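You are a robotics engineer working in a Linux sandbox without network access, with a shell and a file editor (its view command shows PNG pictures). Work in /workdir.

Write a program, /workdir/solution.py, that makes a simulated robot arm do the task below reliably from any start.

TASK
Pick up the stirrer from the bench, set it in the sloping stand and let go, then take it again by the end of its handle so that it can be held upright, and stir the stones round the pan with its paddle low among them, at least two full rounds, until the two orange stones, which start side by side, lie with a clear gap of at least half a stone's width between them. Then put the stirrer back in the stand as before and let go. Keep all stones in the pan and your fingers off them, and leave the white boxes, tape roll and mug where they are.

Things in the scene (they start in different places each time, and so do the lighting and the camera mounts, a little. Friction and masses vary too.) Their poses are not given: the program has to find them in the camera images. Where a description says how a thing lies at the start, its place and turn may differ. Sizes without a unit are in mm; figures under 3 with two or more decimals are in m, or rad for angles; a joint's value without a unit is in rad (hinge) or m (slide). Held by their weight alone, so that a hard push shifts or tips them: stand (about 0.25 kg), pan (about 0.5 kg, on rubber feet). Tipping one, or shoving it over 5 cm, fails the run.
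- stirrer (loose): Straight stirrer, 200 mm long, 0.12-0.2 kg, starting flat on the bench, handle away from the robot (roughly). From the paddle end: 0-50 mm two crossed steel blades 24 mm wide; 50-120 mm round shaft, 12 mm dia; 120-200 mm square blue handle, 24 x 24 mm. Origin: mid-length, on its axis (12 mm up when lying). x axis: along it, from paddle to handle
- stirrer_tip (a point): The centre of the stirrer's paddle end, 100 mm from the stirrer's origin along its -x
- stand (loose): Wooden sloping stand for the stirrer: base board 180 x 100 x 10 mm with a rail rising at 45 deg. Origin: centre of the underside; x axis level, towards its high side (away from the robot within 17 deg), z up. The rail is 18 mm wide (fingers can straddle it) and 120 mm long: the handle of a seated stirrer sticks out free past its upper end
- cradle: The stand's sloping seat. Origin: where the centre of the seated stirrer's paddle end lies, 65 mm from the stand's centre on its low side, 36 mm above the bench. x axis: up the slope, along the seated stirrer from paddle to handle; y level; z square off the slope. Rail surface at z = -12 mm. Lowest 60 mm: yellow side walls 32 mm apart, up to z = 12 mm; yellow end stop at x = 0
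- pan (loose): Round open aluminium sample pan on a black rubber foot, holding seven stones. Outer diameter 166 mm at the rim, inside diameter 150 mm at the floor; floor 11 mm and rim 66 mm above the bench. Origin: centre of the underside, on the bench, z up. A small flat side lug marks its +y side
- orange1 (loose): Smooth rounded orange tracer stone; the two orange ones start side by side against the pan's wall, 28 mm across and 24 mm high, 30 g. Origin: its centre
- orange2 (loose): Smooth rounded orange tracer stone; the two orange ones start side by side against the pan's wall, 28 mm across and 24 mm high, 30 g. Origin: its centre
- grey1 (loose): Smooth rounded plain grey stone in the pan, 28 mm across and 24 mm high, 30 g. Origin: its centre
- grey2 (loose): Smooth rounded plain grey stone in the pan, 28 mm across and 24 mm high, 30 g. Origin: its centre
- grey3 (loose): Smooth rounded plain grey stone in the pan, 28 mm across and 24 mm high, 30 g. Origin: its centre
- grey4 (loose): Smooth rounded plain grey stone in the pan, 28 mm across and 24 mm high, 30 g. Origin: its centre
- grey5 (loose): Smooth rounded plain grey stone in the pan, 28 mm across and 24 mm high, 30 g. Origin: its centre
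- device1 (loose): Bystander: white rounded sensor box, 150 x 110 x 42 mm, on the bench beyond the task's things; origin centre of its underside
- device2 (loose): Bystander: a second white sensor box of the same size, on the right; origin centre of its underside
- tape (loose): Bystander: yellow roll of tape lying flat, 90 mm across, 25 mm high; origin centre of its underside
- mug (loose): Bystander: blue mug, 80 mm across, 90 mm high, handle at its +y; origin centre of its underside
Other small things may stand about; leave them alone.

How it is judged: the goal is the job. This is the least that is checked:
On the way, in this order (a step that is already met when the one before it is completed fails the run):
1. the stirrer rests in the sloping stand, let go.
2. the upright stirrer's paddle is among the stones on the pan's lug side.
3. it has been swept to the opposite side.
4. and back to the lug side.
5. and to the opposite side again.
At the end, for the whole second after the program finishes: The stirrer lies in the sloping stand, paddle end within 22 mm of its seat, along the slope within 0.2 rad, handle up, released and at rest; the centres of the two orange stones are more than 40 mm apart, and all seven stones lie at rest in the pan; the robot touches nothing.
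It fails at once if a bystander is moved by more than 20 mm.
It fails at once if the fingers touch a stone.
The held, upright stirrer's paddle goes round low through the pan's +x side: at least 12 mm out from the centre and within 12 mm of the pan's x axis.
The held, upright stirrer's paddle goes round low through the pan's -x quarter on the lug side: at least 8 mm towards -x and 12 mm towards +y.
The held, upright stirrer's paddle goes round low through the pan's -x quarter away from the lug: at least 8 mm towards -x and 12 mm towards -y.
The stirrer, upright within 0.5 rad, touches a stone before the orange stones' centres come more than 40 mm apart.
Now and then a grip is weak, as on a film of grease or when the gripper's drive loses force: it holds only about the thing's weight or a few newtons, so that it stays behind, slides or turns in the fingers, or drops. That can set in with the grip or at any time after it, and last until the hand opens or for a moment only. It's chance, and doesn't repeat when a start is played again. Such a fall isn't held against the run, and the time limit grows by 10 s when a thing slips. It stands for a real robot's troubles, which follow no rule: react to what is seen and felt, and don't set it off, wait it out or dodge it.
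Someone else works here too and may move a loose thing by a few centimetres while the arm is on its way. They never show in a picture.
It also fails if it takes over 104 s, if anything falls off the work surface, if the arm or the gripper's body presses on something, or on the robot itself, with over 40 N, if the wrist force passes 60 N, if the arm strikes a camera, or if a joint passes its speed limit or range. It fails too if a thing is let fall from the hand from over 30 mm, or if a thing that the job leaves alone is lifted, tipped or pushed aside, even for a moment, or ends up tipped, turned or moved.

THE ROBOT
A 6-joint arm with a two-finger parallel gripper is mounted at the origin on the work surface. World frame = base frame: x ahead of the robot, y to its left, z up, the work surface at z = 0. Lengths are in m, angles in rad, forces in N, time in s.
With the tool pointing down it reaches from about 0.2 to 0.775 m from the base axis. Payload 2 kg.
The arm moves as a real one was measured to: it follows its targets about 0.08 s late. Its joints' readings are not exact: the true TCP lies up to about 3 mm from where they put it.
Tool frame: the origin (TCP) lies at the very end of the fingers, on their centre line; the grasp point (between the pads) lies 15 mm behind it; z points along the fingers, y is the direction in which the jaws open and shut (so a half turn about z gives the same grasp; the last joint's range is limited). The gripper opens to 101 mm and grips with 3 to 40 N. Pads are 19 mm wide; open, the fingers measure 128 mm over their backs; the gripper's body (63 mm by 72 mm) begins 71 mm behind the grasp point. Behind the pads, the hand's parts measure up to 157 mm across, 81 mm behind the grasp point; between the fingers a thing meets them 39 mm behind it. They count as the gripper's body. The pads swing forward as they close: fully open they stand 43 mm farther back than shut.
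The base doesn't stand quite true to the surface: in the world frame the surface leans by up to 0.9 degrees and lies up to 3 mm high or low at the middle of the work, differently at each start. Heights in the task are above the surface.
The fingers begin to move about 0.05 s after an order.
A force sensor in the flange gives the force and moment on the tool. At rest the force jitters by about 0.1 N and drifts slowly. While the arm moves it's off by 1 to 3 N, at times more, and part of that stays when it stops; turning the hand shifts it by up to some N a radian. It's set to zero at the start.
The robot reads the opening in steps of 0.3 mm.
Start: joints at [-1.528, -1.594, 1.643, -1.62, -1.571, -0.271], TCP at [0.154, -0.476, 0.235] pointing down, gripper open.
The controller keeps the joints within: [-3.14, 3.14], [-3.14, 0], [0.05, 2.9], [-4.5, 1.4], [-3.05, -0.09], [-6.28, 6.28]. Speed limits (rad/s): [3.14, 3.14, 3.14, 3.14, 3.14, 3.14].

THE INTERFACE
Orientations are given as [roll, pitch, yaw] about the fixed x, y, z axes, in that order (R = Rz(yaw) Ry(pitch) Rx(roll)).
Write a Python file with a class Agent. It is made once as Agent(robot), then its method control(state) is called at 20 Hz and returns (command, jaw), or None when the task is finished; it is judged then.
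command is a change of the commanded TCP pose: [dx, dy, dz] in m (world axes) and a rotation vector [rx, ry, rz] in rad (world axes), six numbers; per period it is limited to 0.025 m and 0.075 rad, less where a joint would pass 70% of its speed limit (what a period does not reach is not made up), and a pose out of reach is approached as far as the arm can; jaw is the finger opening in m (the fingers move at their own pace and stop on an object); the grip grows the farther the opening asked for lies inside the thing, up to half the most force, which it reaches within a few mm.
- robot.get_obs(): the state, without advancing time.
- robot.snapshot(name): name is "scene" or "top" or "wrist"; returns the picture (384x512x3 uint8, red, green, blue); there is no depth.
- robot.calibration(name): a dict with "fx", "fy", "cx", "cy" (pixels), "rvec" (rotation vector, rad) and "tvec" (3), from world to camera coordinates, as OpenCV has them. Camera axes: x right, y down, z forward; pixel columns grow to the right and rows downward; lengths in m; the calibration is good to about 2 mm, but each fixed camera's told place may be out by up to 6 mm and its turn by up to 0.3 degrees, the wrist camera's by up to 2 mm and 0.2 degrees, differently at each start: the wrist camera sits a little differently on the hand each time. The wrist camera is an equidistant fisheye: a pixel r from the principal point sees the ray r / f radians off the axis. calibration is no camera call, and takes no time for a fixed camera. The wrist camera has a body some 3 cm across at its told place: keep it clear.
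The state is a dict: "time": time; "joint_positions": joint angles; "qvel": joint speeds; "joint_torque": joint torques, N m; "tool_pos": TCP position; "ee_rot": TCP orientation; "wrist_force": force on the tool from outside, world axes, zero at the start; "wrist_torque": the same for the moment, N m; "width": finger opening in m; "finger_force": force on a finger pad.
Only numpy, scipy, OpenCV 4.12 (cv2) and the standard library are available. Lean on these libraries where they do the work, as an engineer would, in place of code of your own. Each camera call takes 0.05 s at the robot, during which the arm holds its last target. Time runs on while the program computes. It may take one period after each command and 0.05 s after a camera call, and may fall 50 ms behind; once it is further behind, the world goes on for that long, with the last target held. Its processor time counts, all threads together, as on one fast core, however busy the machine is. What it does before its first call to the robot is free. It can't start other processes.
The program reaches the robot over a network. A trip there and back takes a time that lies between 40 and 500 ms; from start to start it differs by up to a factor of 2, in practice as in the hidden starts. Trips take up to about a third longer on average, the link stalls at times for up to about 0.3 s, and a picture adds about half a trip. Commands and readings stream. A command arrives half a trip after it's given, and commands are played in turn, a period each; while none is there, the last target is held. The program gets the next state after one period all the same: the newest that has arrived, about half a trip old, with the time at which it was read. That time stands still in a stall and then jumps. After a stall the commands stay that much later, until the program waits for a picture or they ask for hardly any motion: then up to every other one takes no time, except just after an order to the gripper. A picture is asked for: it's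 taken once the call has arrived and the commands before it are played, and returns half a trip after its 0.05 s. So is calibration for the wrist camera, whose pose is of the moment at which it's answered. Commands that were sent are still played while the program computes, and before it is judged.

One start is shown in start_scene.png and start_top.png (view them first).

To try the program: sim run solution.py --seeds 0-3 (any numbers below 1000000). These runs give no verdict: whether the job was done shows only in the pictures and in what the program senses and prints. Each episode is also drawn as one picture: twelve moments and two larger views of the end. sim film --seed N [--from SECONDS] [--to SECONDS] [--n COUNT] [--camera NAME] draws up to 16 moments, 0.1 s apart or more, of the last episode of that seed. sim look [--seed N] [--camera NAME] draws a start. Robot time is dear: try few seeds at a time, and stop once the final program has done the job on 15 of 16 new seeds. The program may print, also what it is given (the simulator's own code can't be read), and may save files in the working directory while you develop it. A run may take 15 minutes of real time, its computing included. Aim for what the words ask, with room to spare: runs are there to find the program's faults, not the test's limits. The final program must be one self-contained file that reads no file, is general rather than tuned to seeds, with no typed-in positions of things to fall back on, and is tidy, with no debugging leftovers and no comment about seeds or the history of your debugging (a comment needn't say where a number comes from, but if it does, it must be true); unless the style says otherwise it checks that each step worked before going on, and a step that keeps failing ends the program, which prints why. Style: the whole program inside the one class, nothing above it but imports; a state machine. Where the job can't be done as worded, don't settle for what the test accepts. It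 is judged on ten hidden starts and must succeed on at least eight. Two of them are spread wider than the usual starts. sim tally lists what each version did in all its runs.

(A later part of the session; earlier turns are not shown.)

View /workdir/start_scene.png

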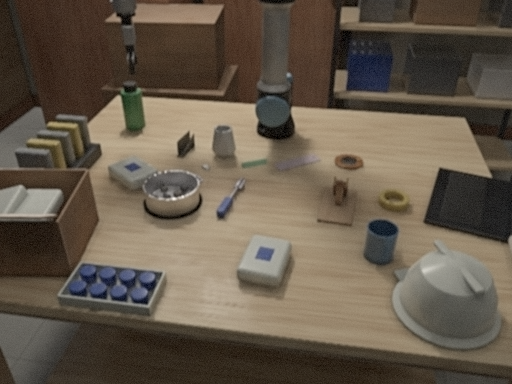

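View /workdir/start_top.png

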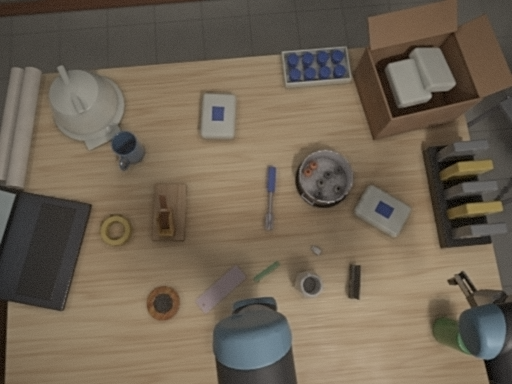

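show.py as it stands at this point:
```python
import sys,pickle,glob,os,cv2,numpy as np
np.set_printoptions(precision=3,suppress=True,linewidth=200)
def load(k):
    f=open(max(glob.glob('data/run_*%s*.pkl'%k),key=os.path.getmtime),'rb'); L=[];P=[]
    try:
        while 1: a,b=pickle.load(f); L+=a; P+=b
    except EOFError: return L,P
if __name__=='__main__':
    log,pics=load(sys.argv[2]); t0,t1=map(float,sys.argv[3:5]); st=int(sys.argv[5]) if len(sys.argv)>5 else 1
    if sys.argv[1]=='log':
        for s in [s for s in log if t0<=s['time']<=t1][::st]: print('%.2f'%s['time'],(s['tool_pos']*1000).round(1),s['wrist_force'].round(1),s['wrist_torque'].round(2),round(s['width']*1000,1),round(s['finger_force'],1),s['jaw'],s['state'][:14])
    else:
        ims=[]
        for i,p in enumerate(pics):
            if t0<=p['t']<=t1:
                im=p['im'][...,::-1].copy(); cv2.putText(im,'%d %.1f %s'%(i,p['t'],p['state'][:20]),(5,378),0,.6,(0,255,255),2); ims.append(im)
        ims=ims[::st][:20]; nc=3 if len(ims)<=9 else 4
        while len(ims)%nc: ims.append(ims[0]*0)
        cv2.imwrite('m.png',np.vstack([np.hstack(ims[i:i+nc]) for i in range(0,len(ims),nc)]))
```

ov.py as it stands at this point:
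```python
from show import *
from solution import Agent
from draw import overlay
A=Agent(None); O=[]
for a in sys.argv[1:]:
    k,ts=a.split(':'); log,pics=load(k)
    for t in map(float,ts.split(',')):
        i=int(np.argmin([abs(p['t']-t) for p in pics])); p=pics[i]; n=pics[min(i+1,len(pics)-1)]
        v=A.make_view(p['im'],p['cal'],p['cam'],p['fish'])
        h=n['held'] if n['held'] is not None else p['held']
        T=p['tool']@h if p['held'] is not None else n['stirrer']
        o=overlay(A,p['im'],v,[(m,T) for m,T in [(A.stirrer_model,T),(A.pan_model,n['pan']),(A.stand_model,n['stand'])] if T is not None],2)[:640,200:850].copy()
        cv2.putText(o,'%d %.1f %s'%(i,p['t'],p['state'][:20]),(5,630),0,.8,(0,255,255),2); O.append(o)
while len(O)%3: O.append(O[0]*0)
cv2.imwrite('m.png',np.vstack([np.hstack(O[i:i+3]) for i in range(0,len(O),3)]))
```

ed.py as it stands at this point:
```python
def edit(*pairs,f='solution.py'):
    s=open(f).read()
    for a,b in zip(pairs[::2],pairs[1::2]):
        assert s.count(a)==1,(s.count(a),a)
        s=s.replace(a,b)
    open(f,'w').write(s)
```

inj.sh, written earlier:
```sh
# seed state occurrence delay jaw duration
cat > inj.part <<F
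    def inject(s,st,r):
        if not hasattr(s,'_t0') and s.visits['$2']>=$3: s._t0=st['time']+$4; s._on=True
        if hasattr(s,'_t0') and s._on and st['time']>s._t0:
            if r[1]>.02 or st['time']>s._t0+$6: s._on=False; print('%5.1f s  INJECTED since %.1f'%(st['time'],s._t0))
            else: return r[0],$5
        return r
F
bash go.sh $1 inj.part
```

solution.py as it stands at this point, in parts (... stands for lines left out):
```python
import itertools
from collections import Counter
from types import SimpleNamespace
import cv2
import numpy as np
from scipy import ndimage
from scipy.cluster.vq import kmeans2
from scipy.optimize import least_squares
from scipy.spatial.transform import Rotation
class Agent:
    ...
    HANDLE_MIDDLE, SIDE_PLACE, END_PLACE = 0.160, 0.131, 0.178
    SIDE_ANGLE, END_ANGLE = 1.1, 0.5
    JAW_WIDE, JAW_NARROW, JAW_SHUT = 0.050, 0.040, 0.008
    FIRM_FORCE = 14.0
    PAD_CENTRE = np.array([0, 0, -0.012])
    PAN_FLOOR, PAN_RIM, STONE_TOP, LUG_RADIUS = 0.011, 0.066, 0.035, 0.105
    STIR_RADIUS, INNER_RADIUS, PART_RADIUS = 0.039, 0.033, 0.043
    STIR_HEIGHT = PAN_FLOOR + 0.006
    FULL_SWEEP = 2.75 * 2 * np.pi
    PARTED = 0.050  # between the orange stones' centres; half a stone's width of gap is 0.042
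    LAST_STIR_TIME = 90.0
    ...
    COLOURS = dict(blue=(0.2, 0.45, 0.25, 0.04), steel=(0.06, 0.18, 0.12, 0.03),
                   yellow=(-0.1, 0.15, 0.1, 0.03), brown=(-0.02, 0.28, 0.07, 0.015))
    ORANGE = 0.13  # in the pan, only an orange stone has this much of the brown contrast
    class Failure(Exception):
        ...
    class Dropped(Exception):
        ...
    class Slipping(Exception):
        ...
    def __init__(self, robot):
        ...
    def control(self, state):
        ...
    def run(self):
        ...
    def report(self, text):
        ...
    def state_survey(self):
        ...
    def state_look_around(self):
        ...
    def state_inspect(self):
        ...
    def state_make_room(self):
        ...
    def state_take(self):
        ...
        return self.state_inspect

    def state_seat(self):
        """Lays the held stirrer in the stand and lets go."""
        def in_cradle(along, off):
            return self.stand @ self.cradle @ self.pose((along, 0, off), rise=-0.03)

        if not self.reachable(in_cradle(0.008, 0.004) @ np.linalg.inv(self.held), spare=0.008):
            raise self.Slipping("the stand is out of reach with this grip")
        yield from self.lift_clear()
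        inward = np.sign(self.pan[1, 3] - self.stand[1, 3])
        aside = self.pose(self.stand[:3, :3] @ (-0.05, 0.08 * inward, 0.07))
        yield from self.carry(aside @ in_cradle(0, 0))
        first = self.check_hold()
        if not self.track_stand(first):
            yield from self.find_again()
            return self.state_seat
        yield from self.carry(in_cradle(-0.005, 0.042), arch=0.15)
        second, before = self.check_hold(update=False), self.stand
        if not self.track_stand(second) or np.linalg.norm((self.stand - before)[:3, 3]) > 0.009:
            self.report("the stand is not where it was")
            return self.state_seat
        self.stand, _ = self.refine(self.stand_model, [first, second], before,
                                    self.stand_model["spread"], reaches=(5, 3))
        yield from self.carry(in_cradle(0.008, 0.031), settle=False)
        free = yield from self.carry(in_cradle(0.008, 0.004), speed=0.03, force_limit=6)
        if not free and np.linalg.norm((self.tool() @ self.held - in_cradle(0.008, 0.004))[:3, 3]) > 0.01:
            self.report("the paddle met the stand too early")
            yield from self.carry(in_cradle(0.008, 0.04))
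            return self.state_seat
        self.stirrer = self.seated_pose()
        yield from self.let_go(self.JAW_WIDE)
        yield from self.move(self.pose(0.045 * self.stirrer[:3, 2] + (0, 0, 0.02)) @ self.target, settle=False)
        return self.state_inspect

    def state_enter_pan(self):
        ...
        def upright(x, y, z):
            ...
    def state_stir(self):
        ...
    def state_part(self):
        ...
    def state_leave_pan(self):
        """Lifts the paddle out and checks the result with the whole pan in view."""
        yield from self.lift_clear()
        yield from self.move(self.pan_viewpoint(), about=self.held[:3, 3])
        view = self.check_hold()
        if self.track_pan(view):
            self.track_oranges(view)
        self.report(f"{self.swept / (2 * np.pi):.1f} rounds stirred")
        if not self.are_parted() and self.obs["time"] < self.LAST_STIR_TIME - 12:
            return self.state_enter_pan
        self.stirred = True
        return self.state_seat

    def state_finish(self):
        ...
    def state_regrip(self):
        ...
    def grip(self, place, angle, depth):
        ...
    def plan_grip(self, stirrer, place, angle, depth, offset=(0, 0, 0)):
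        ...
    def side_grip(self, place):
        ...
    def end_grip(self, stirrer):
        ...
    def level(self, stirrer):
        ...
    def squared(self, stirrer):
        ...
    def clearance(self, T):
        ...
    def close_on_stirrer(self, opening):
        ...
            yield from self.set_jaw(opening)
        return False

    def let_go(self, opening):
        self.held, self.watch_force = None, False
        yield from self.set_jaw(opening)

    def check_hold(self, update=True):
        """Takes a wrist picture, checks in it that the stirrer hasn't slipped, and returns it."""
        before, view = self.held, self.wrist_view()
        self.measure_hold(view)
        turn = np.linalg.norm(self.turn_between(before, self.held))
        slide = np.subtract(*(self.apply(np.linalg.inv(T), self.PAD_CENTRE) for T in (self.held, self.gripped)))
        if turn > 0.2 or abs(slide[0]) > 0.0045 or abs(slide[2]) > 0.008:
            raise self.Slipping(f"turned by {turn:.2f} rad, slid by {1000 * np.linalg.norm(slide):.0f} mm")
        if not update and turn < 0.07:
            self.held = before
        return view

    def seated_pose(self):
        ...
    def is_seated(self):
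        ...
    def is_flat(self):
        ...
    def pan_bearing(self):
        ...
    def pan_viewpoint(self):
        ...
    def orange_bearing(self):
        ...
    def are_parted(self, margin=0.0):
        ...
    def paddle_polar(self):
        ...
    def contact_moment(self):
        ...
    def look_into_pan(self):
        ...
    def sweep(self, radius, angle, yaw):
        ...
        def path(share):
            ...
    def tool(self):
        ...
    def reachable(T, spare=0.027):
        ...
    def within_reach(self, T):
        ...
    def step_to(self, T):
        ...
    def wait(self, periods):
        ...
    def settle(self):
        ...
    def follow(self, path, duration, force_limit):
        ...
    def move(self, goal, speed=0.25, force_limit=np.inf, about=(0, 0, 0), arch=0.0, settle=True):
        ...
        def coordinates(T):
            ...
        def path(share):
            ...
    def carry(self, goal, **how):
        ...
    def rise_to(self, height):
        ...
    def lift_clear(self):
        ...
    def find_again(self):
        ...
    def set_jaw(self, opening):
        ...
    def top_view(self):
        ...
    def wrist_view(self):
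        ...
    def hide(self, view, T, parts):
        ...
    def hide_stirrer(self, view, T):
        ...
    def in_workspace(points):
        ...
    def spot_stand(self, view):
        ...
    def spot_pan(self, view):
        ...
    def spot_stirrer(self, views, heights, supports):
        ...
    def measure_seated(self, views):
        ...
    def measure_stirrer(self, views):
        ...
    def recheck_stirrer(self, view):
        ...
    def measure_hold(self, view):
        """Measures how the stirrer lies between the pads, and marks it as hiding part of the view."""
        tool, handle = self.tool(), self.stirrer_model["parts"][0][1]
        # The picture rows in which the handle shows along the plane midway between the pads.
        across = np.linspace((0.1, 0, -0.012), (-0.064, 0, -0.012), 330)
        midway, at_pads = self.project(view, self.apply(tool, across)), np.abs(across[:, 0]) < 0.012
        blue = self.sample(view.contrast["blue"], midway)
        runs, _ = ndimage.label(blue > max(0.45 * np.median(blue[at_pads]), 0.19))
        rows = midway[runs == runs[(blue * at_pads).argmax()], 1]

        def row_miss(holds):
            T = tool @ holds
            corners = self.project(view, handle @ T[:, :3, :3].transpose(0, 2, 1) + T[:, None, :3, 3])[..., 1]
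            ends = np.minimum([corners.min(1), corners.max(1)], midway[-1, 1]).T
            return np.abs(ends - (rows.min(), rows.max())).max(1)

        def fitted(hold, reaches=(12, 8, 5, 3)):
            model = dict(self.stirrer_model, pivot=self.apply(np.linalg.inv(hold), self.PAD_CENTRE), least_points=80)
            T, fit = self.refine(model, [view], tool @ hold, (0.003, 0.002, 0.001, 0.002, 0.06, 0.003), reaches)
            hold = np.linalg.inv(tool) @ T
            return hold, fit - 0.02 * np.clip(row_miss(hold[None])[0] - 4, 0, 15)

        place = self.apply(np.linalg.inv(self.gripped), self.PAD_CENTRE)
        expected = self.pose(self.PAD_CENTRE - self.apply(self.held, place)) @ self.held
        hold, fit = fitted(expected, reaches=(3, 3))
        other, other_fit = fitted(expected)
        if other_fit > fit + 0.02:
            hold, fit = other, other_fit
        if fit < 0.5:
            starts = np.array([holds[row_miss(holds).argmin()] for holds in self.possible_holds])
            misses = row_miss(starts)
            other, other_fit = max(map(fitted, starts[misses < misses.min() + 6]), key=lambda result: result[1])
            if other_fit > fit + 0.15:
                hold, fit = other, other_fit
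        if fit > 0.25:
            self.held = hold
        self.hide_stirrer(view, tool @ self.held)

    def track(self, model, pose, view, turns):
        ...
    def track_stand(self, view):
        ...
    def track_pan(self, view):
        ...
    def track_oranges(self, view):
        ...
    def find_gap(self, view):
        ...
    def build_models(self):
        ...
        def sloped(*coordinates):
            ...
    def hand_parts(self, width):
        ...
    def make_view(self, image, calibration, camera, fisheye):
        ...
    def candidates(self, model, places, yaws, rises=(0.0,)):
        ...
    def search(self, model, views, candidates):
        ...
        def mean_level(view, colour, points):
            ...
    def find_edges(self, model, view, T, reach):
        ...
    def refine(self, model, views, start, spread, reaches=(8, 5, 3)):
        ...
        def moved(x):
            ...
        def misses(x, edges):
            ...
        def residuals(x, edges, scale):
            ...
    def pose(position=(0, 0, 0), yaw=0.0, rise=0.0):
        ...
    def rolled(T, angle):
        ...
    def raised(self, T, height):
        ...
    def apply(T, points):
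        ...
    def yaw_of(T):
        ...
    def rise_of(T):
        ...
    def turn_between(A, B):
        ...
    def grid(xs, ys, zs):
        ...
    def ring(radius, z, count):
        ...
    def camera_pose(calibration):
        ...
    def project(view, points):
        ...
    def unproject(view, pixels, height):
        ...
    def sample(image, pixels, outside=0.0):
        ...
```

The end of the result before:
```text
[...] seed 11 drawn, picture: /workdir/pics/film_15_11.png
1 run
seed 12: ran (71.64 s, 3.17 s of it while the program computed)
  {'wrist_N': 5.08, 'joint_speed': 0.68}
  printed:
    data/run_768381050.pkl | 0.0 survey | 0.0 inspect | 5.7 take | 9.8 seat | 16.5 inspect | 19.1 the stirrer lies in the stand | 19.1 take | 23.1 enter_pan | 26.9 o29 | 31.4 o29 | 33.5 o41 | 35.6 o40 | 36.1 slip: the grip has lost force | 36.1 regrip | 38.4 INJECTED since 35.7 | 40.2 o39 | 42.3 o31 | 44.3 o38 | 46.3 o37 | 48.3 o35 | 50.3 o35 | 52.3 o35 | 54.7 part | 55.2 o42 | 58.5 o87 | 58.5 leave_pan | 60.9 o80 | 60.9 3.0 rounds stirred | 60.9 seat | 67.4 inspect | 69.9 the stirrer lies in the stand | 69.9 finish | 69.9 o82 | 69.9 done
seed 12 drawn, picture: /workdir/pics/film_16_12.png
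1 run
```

```bash
cd /workdir; grep -A22 646914690 all.txt; python3 show.py log 646914690 9.5 18.5 5;  python3 ov.py 646914690:10.5,13.3,14.4,15.4 768381050:36.8,40.2; sim film --seed 11 --from 15.5 --to 19 --n 12 --camera wrist; cp $(ls -t pics/* | head -1) m2.png; python3 - <<'E'
from show import *
log,_=load('196432732')
print([(round(s['time'],2),round(s['finger_force'],1)) for s in log if 30<s['time']<60 and s['finger_force']<17])
E
```

View /workdir/m.png

View /workdir/m2.png

```text
    data/run_646914690.pkl
      0.0 s  survey
      0.0 s  inspect
             stirrer [380.9, -100.5, 5.8] yaw 1.8 rise 2.0 [0.75, 0.59, 0.75]
              in cradle [-69.6, 198.5, 26.8] yaw 12.5 rise -41.6 roll 0.03
             pan [458.7, 158.7, -1.2] yaw 0.0 rise 0.0 [0.75, 0.3]
             stand [454.7, -333.0, -1.1] yaw -17.4 rise 0.0 [0.87, 0.53]
      5.1 s  take
             held [117.7, 0.4, 52.9] yaw -0.0 rise 206.5 [0.68, 0.65] [134.3, -0.6, 5.5] 17.9
      8.9 s  seat
      9.7 s  slip: the grip has lost force
      9.7 s  regrip
             held [54.0, -0.4, 94.0] yaw 0.0 rise 240.9 [0.27, 0.23, 0.15] [118.9, 0.4, 4.4] 0.0
             held [54.0, -0.4, 94.0] yaw 0.0 rise 240.9 [0.11, 0.12, 0.09] [118.9, 0.4, 4.4] 0.0
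             held [54.0, -0.4, 94.0] yaw 0.0 rise 240.9 [0.28, 0.34, 0.33] [118.9, 0.4, 4.4] 0.0
             held [54.0, -0.4, 94.0] yaw 0.0 rise 240.9 [0.24, 0.24, 0.31] [118.9, 0.4, 4.4] 0.0
     16.9 s  INJECTED since 9.6
     18.5 s  the fingers missed the handle
     18.5 s  the stirrer has left the fingers
     18.5 s  look_around
     19.6 s  inspect
             stirrer [406.3, -103.4, 7.1] yaw -2.6 rise 2.0 [0.92, 0.71, 0.76]
              in cradle [-55.0, 204.6, 15.7] yaw 11.0 rise -41.9 roll -0.01
9.54 [510.6 -96.5  79.9] [ 0.2  2.  -1.9] [ 0.01 -0.99 -0.02] 23.3 17.9 0.008 seat
9.79 [510.7 -97.   98.5] [ 0.6  3.  -0.3] [ 0.16 -0.87 -0.09] 24.1 1.1 0.008 regrip
10.75 [ 510.3 -100.3  100.7] [0.1 2.8 0.7] [ 0.   -0.72 -0.03] 23.9 0.0 0.008 regrip
11.00 [ 510.1 -100.3  114.4] [ 0.4  2.9 -0.3] [-0.   -0.75 -0.  ] 23.9 0.0 0.008 regrip
11.25 [ 510.4 -100.4  152.2] [0.2 1.4 0.3] [ 0.   -0.67 -0.03] 23.9 0.0 0.008 regrip
11.50 [ 510.1 -100.4  164.2] [ 0.7  2.2 -0.2] [-0.01 -0.73  0.01] 23.9 0.0 0.008 regrip
11.75 [ 507.7 -101.1  168.7] [1.4 2.1 0.3] [-0.01 -0.65 -0.01] 23.9 0.0 0.008 regrip
12.00 [ 501.6 -102.1  177.2] [0.2 2.9 0.6] [-0.03 -0.42 -0.01] 23.9 0.0 0.008 regrip
12.25 [ 491.4 -102.3  186.4] [-0.4  2.3  0. ] [-0.01 -0.1  -0.03] 23.9 0.0 0.008 regrip
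12.50 [ 478.3 -100.8  193.2] [-1.9  1.5  0.3] [ 0.02  0.26 -0.03] 23.9 0.0 0.008 regrip
12.75 [465.2 -97.8 196.2] [-1.9  2.5 -0.5] [ 0.09  0.56 -0.03] 23.9 0.0 0.008 regrip
13.00 [455.3 -94.5 196.4] [-3.   2.7 -0.2] [ 0.16  0.78 -0.05] 23.9 0.0 0.008 regrip
13.25 [450.7 -92.7 195.8] [-3.3  2.9 -0.8] [ 0.2   0.88 -0.03] 23.9 0.0 0.008 regrip
13.96 [450.6 -92.7 194.7] [-2.   2.9 -0.3] [ 0.17  0.79 -0.04] 23.9 0.0 0.008 regrip
14.21 [450.6 -92.7 166.2] [-3.1  2.5 -0.6] [ 0.19  0.85 -0.04] 23.9 0.0 0.008 regrip
14.46 [450.3 -92.5 133.2] [-2.4  2.9 -1.1] [ 0.21  0.91 -0.04] 23.9 0.0 0.008 regrip
15.04 [450.5 -92.6 130.6] [-2.4  2.3 -0. ] [ 0.17  0.81 -0.04] 23.9 0.0 0.008 regrip
15.29 [450.4 -92.6 116.3] [-2.5  2.7 -1.2] [ 0.19  0.91 -0.03] 23.9 0.0 0.008 regrip
15.86 [450.5 -92.6 113.8] [-2.5  2.9  0. ] [ 0.17  0.84 -0.03] 23.9 0.0 0.008 regrip
16.11 [450.5 -92.6 112.8] [-2.5  3.2 -0.5] [ 0.18  0.84 -0.04] 23.9 0.0 0.008 regrip
16.36 [450.5 -92.6 110.4] [-1.9  3.2 -0.4] [ 0.18  0.83 -0.03] 23.9 0.0 0.008 regrip
16.61 [450.5 -92.6 107.4] [-2.6  2.7 -0.5] [ 0.18  0.84 -0.04] 23.9 0.0 0.008 regrip
16.86 [450.5 -92.6 105.3] [-2.7  3.2 -0.3] [ 0.18  0.85 -0.04] 23.9 0.0 0.008 regrip
17.11 [450.5 -92.6 104.8] [-2.8  3.2 -0.7] [ 0.17  0.85 -0.04] 30.1 0.0 0.032 regrip
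17.36 [450.5 -92.6 104.8] [-2.8  3.  -0.5] [ 0.18  0.84 -0.03] 32.1 0.0 0.032 regrip
17.61 [451.1 -92.7 113. ] [-1.8  2.7 -1.6] [ 0.2   0.89 -0.05] 32.1 0.0 0.032 regrip
17.86 [455.  -94.  149.8] [-3.   2.  -0.1] [ 0.16  0.76 -0.05] 32.1 0.0 0.032 regrip
18.11 [456.1 -94.2 162.3] [-2.6  2.4 -1.5] [ 0.17  0.82 -0.05] 32.1 0.0 0.008 regrip
18.36 [456.  -94.2 162.2] [-1.9  2.6 -1.5] [ 0.16  0.8  -0.05] 13.3 0.0 0.008 regrip
picture: /workdir/pics/part_2_11.png
[]
```

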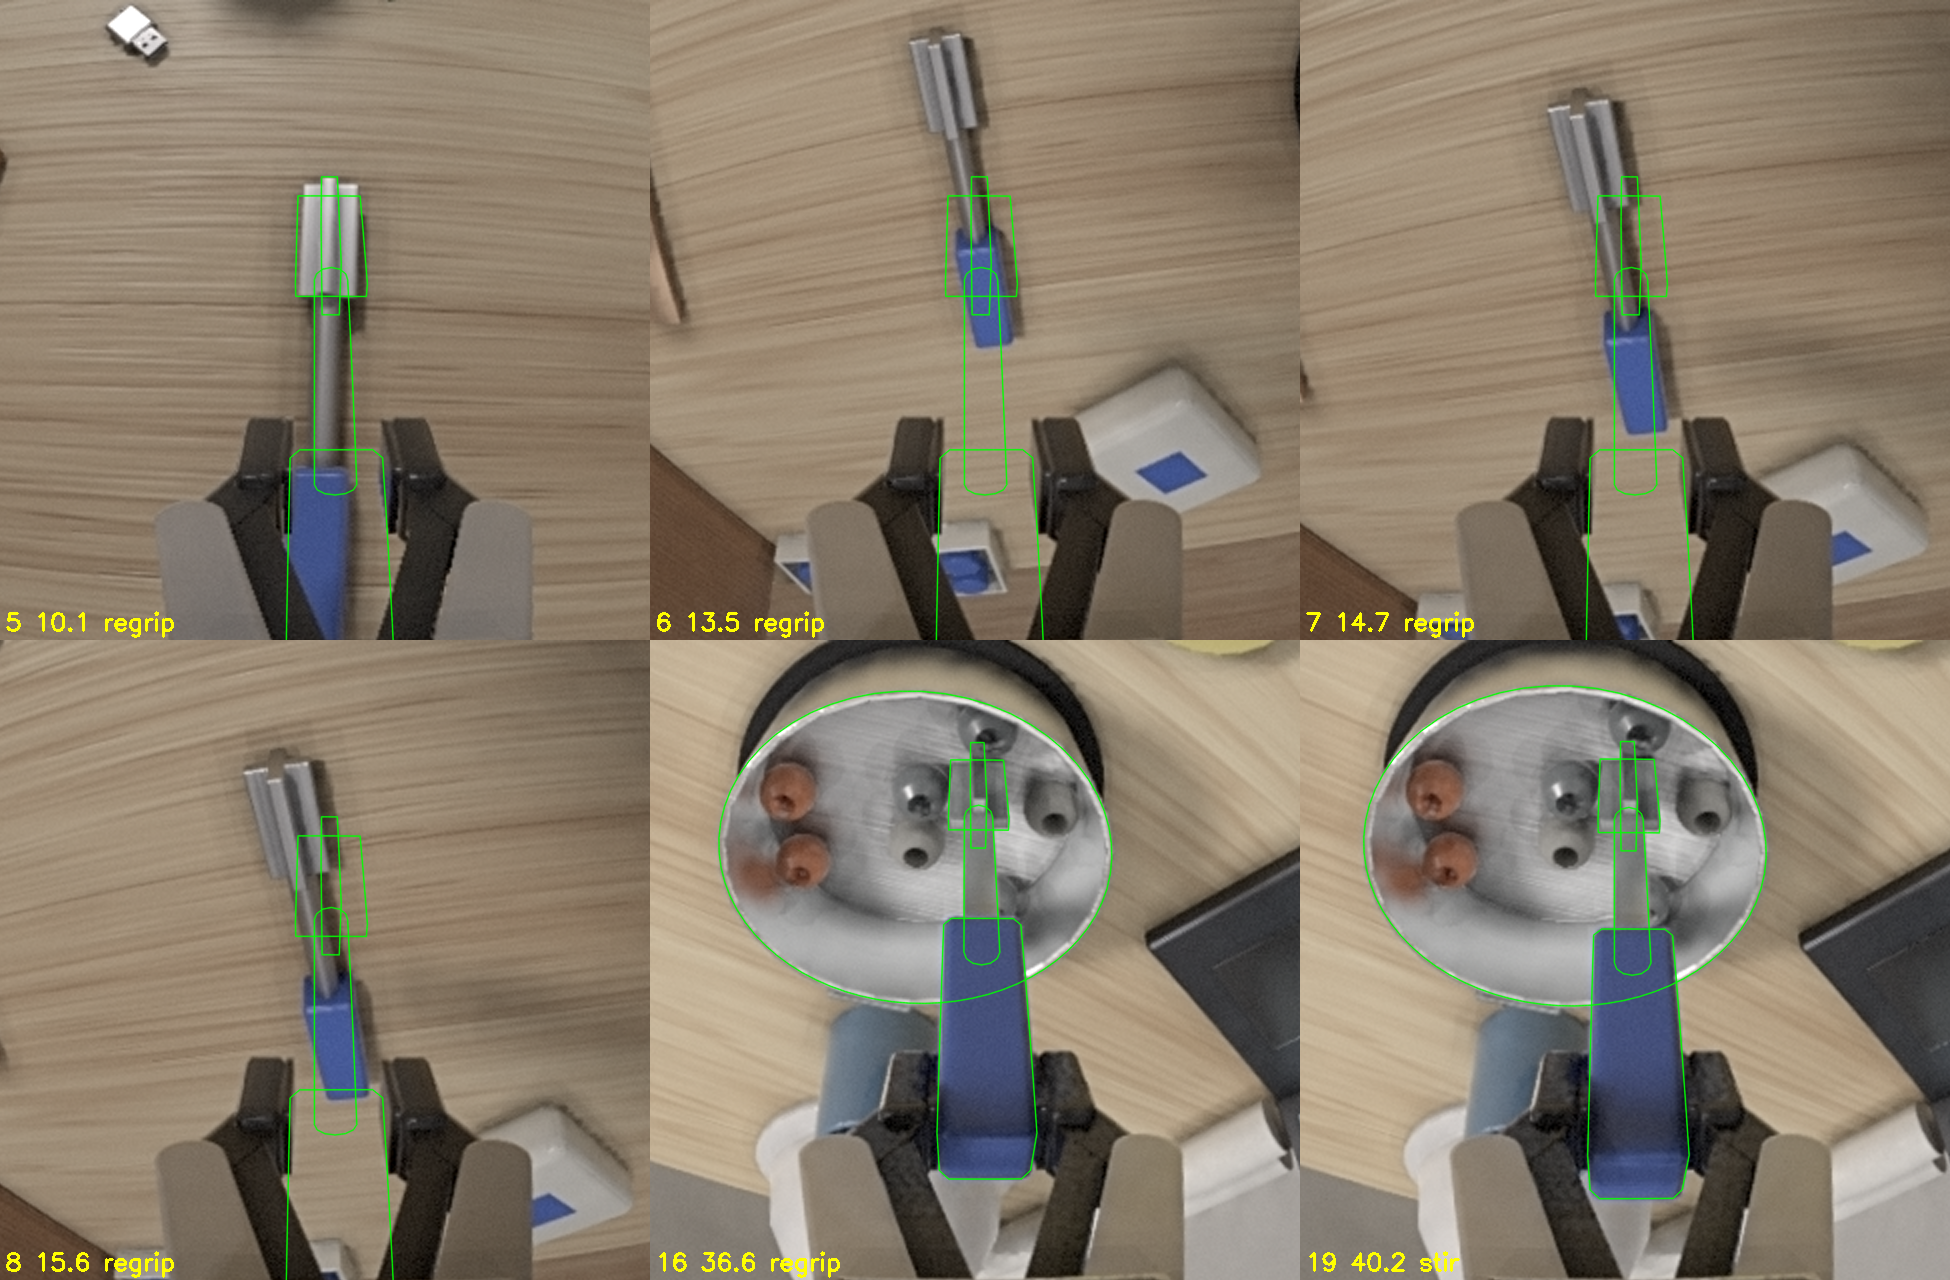

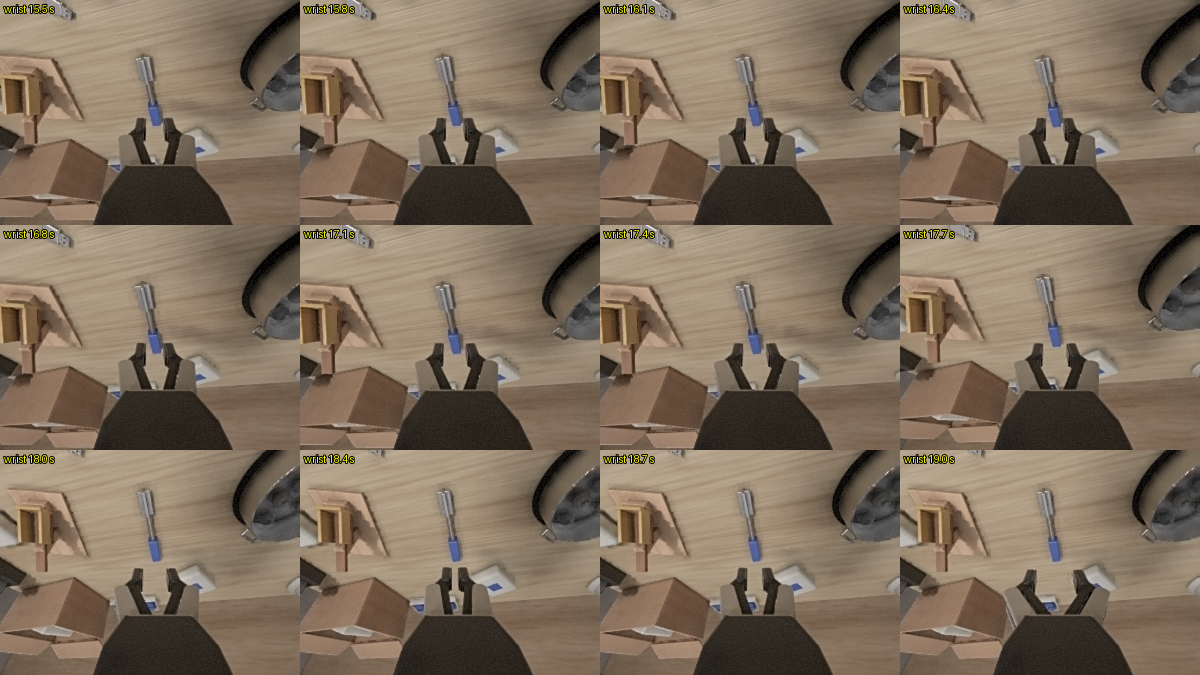

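```bash
cd /workdir; python3 - <<'E'
from ed import edit
s=open('solution.py').read()
def between(a,b): i=s.index(a); return s[i:s.index(b,i)]
edit('''        tool, handle = self.tool(),''','''        if self.obs["finger_force"] < 0.3:
            raise self.Dropped
        tool, handle = self.tool(),''',
between('        if not self.reachable(in_cradle(0.008','        yield from self.lift_clear()'),'''        def check_reach():
            if not self.reachable(in_cradle(0.008, 0.004) @ np.linalg.inv(self.held), spare=0.008):
                raise self.Slipping("the stand is out of reach with this grip")

        check_reach()
''',
'''        second, before = self.check_hold(update=False), self.stand
''','''        # This close above the rail, a stirrer that starts to slip is best laid down.
        self.watch_force = False
        second, before = self.check_hold(update=False, tolerance=2.5), self.stand
        check_reach()
''',
'def check_hold(self, update=True):','def check_hold(self, update=True, tolerance=1.0):',
'''hasn't slipped, and returns it."""''','''hasn't slipped, and returns it.
        Without update, a slight change is put down to the background and ignored."""''',
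'if turn > 0.2 or abs(slide[0]) > 0.0045 or abs(slide[2]) > 0.008:','change = max(turn / 0.2, abs(slide[0]) / 0.0045, abs(slide[2]) / 0.008)\n        if change > tolerance:',
'if not update and turn < 0.07:','if not update and change < 0.4:',
)
E
bash inj.sh 13 seat 1 1.3 0.0235 30; grep -A8 ' regrip' o.txt; bash inj.sh 14 enter_pan 1 0.5 0.0235 30;  grep -A8 ' regrip' o.txt; bash inj.sh 15 stir 3 0.9 0.05 0.8; grep -A12 ' look_around' o.txt
```

```text
seed 13: ran (89.03 s, 4.78 s of it while the program computed)
  {'wrist_N': 4.56, 'joint_speed': 0.61}; upsets: ['stirrer was moved 32 mm at 3.1 s']
  printed:
    data/run_921761756.pkl | 0.0 survey | 0.0 inspect | 5.4 inspect | 12.2 look_around | 13.2 inspect | 17.1 look_around | 18.1 inspect | 23.0 make_room | 28.7 inspect | 31.2 take | 35.1 seat | 36.5 slip: the grip has lost force | 36.5 regrip | 37.0 seat | 41.4 INJECTED since 36.2 | 42.4 inspect | 44.9 the stirrer lies in the stand | 44.9 take | 47.7 slip: the grip feels weak; gripping again | 48.7 slip: the grip feels weak; gripping again | 50.6 enter_pan | 53.6 o27 | 58.0 o29 | 61.8 o23 | 66.0 o33 | 68.0 o27 | 69.3 part | 69.7 o29 | 72.9 o75 | 77.2 o78 | 77.2 leave_pan | 79.5 o83 | 79.5 2.8 rounds stirred | 79.5 seat | 85.1 inspect | 87.4 the stirrer lies in the stand | 87.4 finish | 87.5 o82 | 87.5 done
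seed 13 drawn, picture: /workdir/pics/film_17_13.png
1 run
     36.5 s  regrip
             held [115.8, 1.1, 55.0] yaw -0.0 rise 207.6 [0.71, 0.86] [133.7, -1.1, 5.6] 6.9
     37.0 s  seat
             held [115.6, 1.6, 54.3] yaw 0.0 rise 207.4 [0.86, 0.83] [133.2, -1.5, 5.7] 6.9
             stand [445.1, 222.8, 1.4] yaw -8.8 rise 0.0 [0.83, 0.85]
             held [116.1, 1.1, 53.2] yaw 0.0 rise 206.9 [0.93, 0.91] [133.1, -1.0, 5.7] 6.9
             stand [445.1, 222.4, 2.5] yaw -8.3 rise 0.0 [0.89, 0.89]
     41.4 s  INJECTED since 36.2
     42.4 s  inspect
seed 14: stopped at 104.01 s: out of time (104.01 s, 4.86 s of it while the program computed)
  {'wrist_N': 7.84, 'joint_speed': 0.64}
  printed:
    data/run_1063139109.pkl | 0.0 survey | 0.0 inspect | 5.5 take | 9.4 seat | 16.1 inspect | 18.7 the stirrer lies in the stand | 18.7 take | 22.6 enter_pan | 23.3 slip: the grip has lost force | 23.3 regrip | 29.0 stopped by a contact | 29.0 INJECTED since 22.9 | 30.4 enter_pan | 32.9 o28 | 37.5 o26 | 49.8 part | 50.3 o33 | 90.0 o37 | 92.3 part | 92.8 o34 | 96.3 leave_pan | 98.9 o82 | 98.9 9.5 rounds stirred | 98.9 seat
seed 14 drawn, picture: /workdir/pics/film_18_14.png
1 run
     23.3 s  regrip
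             held [83.6, -0.0, 141.9] yaw -0.0 rise 241.9 [0.83, 0.83] [175.1, -0.0, -1.3] 9.4
             held [84.2, -0.0, 141.6] yaw -0.0 rise 241.6 [0.86, 0.87] [175.1, -0.0, -1.1] 9.3
             held [84.3, -0.1, 141.3] yaw 0.0 rise 241.6 [0.83, 0.83] [174.9, 0.1, -1.3] 9.3
             held [84.2, -0.0, 142.1] yaw 0.0 rise 241.8 [0.8, 0.81] [175.6, 0.1, -1.3] 9.3
     29.0 s  stopped by a contact
     29.0 s  INJECTED since 22.9
     30.4 s  enter_pan
             held [85.1, 0.0, 141.1] yaw -0.0 rise 241.4 [0.95, 0.95] [175.1, -0.1, -1.4] 21.0
seed 15: ran (70.48 s, 3.63 s of it while the program computed)
  {'wrist_N': 4.9, 'joint_speed': 0.64}
  printed:
    data/run_1247753806.pkl | 0.0 survey | 0.0 inspect | 5.4 take | 9.2 seat | 15.6 inspect | 18.1 the stirrer lies in the stand | 18.1 take | 21.9 enter_pan | 24.8 o29 | 29.0 o29 | 30.9 o27 | 32.9 o26 | 33.7 slip: the grip has lost force | 33.7 regrip | 34.1 the stirrer has left the fingers | 34.1 look_around | 33.9 INJECTED since 33.4 | 35.1 inspect | 40.1 look_around | 41.0 inspect | 44.9 look_around | 45.9 inspect | 49.7 look_around | 50.8 inspect | 54.6 look_around | 55.6 inspect | 59.3 look_around | 60.3 inspect | 64.2 look_around | 65.2 inspect | 68.9 giving up: the step 'look_around' keeps failing
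seed 15 drawn, picture: /workdir/pics/film_19_15.png
1 run
     34.1 s  look_around
     33.9 s  INJECTED since 33.4
     35.1 s  inspect
             stirrer None
     40.1 s  look_around
     41.0 s  inspect
             stirrer None
     44.9 s  look_around
     45.9 s  inspect
             stirrer None
     49.7 s  look_around
     50.8 s  inspect
             stirrer None
     54.6 s  look_around
     55.6 s  inspect
             stirrer None
     59.3 s  look_around
     60.3 s  inspect
             stirrer None
     64.2 s  look_around
     65.2 s  inspect
             stirrer None
     68.9 s  giving up: the step 'look_around' keeps failing
seed 15 drawn, picture: /workdir/pics/film_19_15.png
1 run
```

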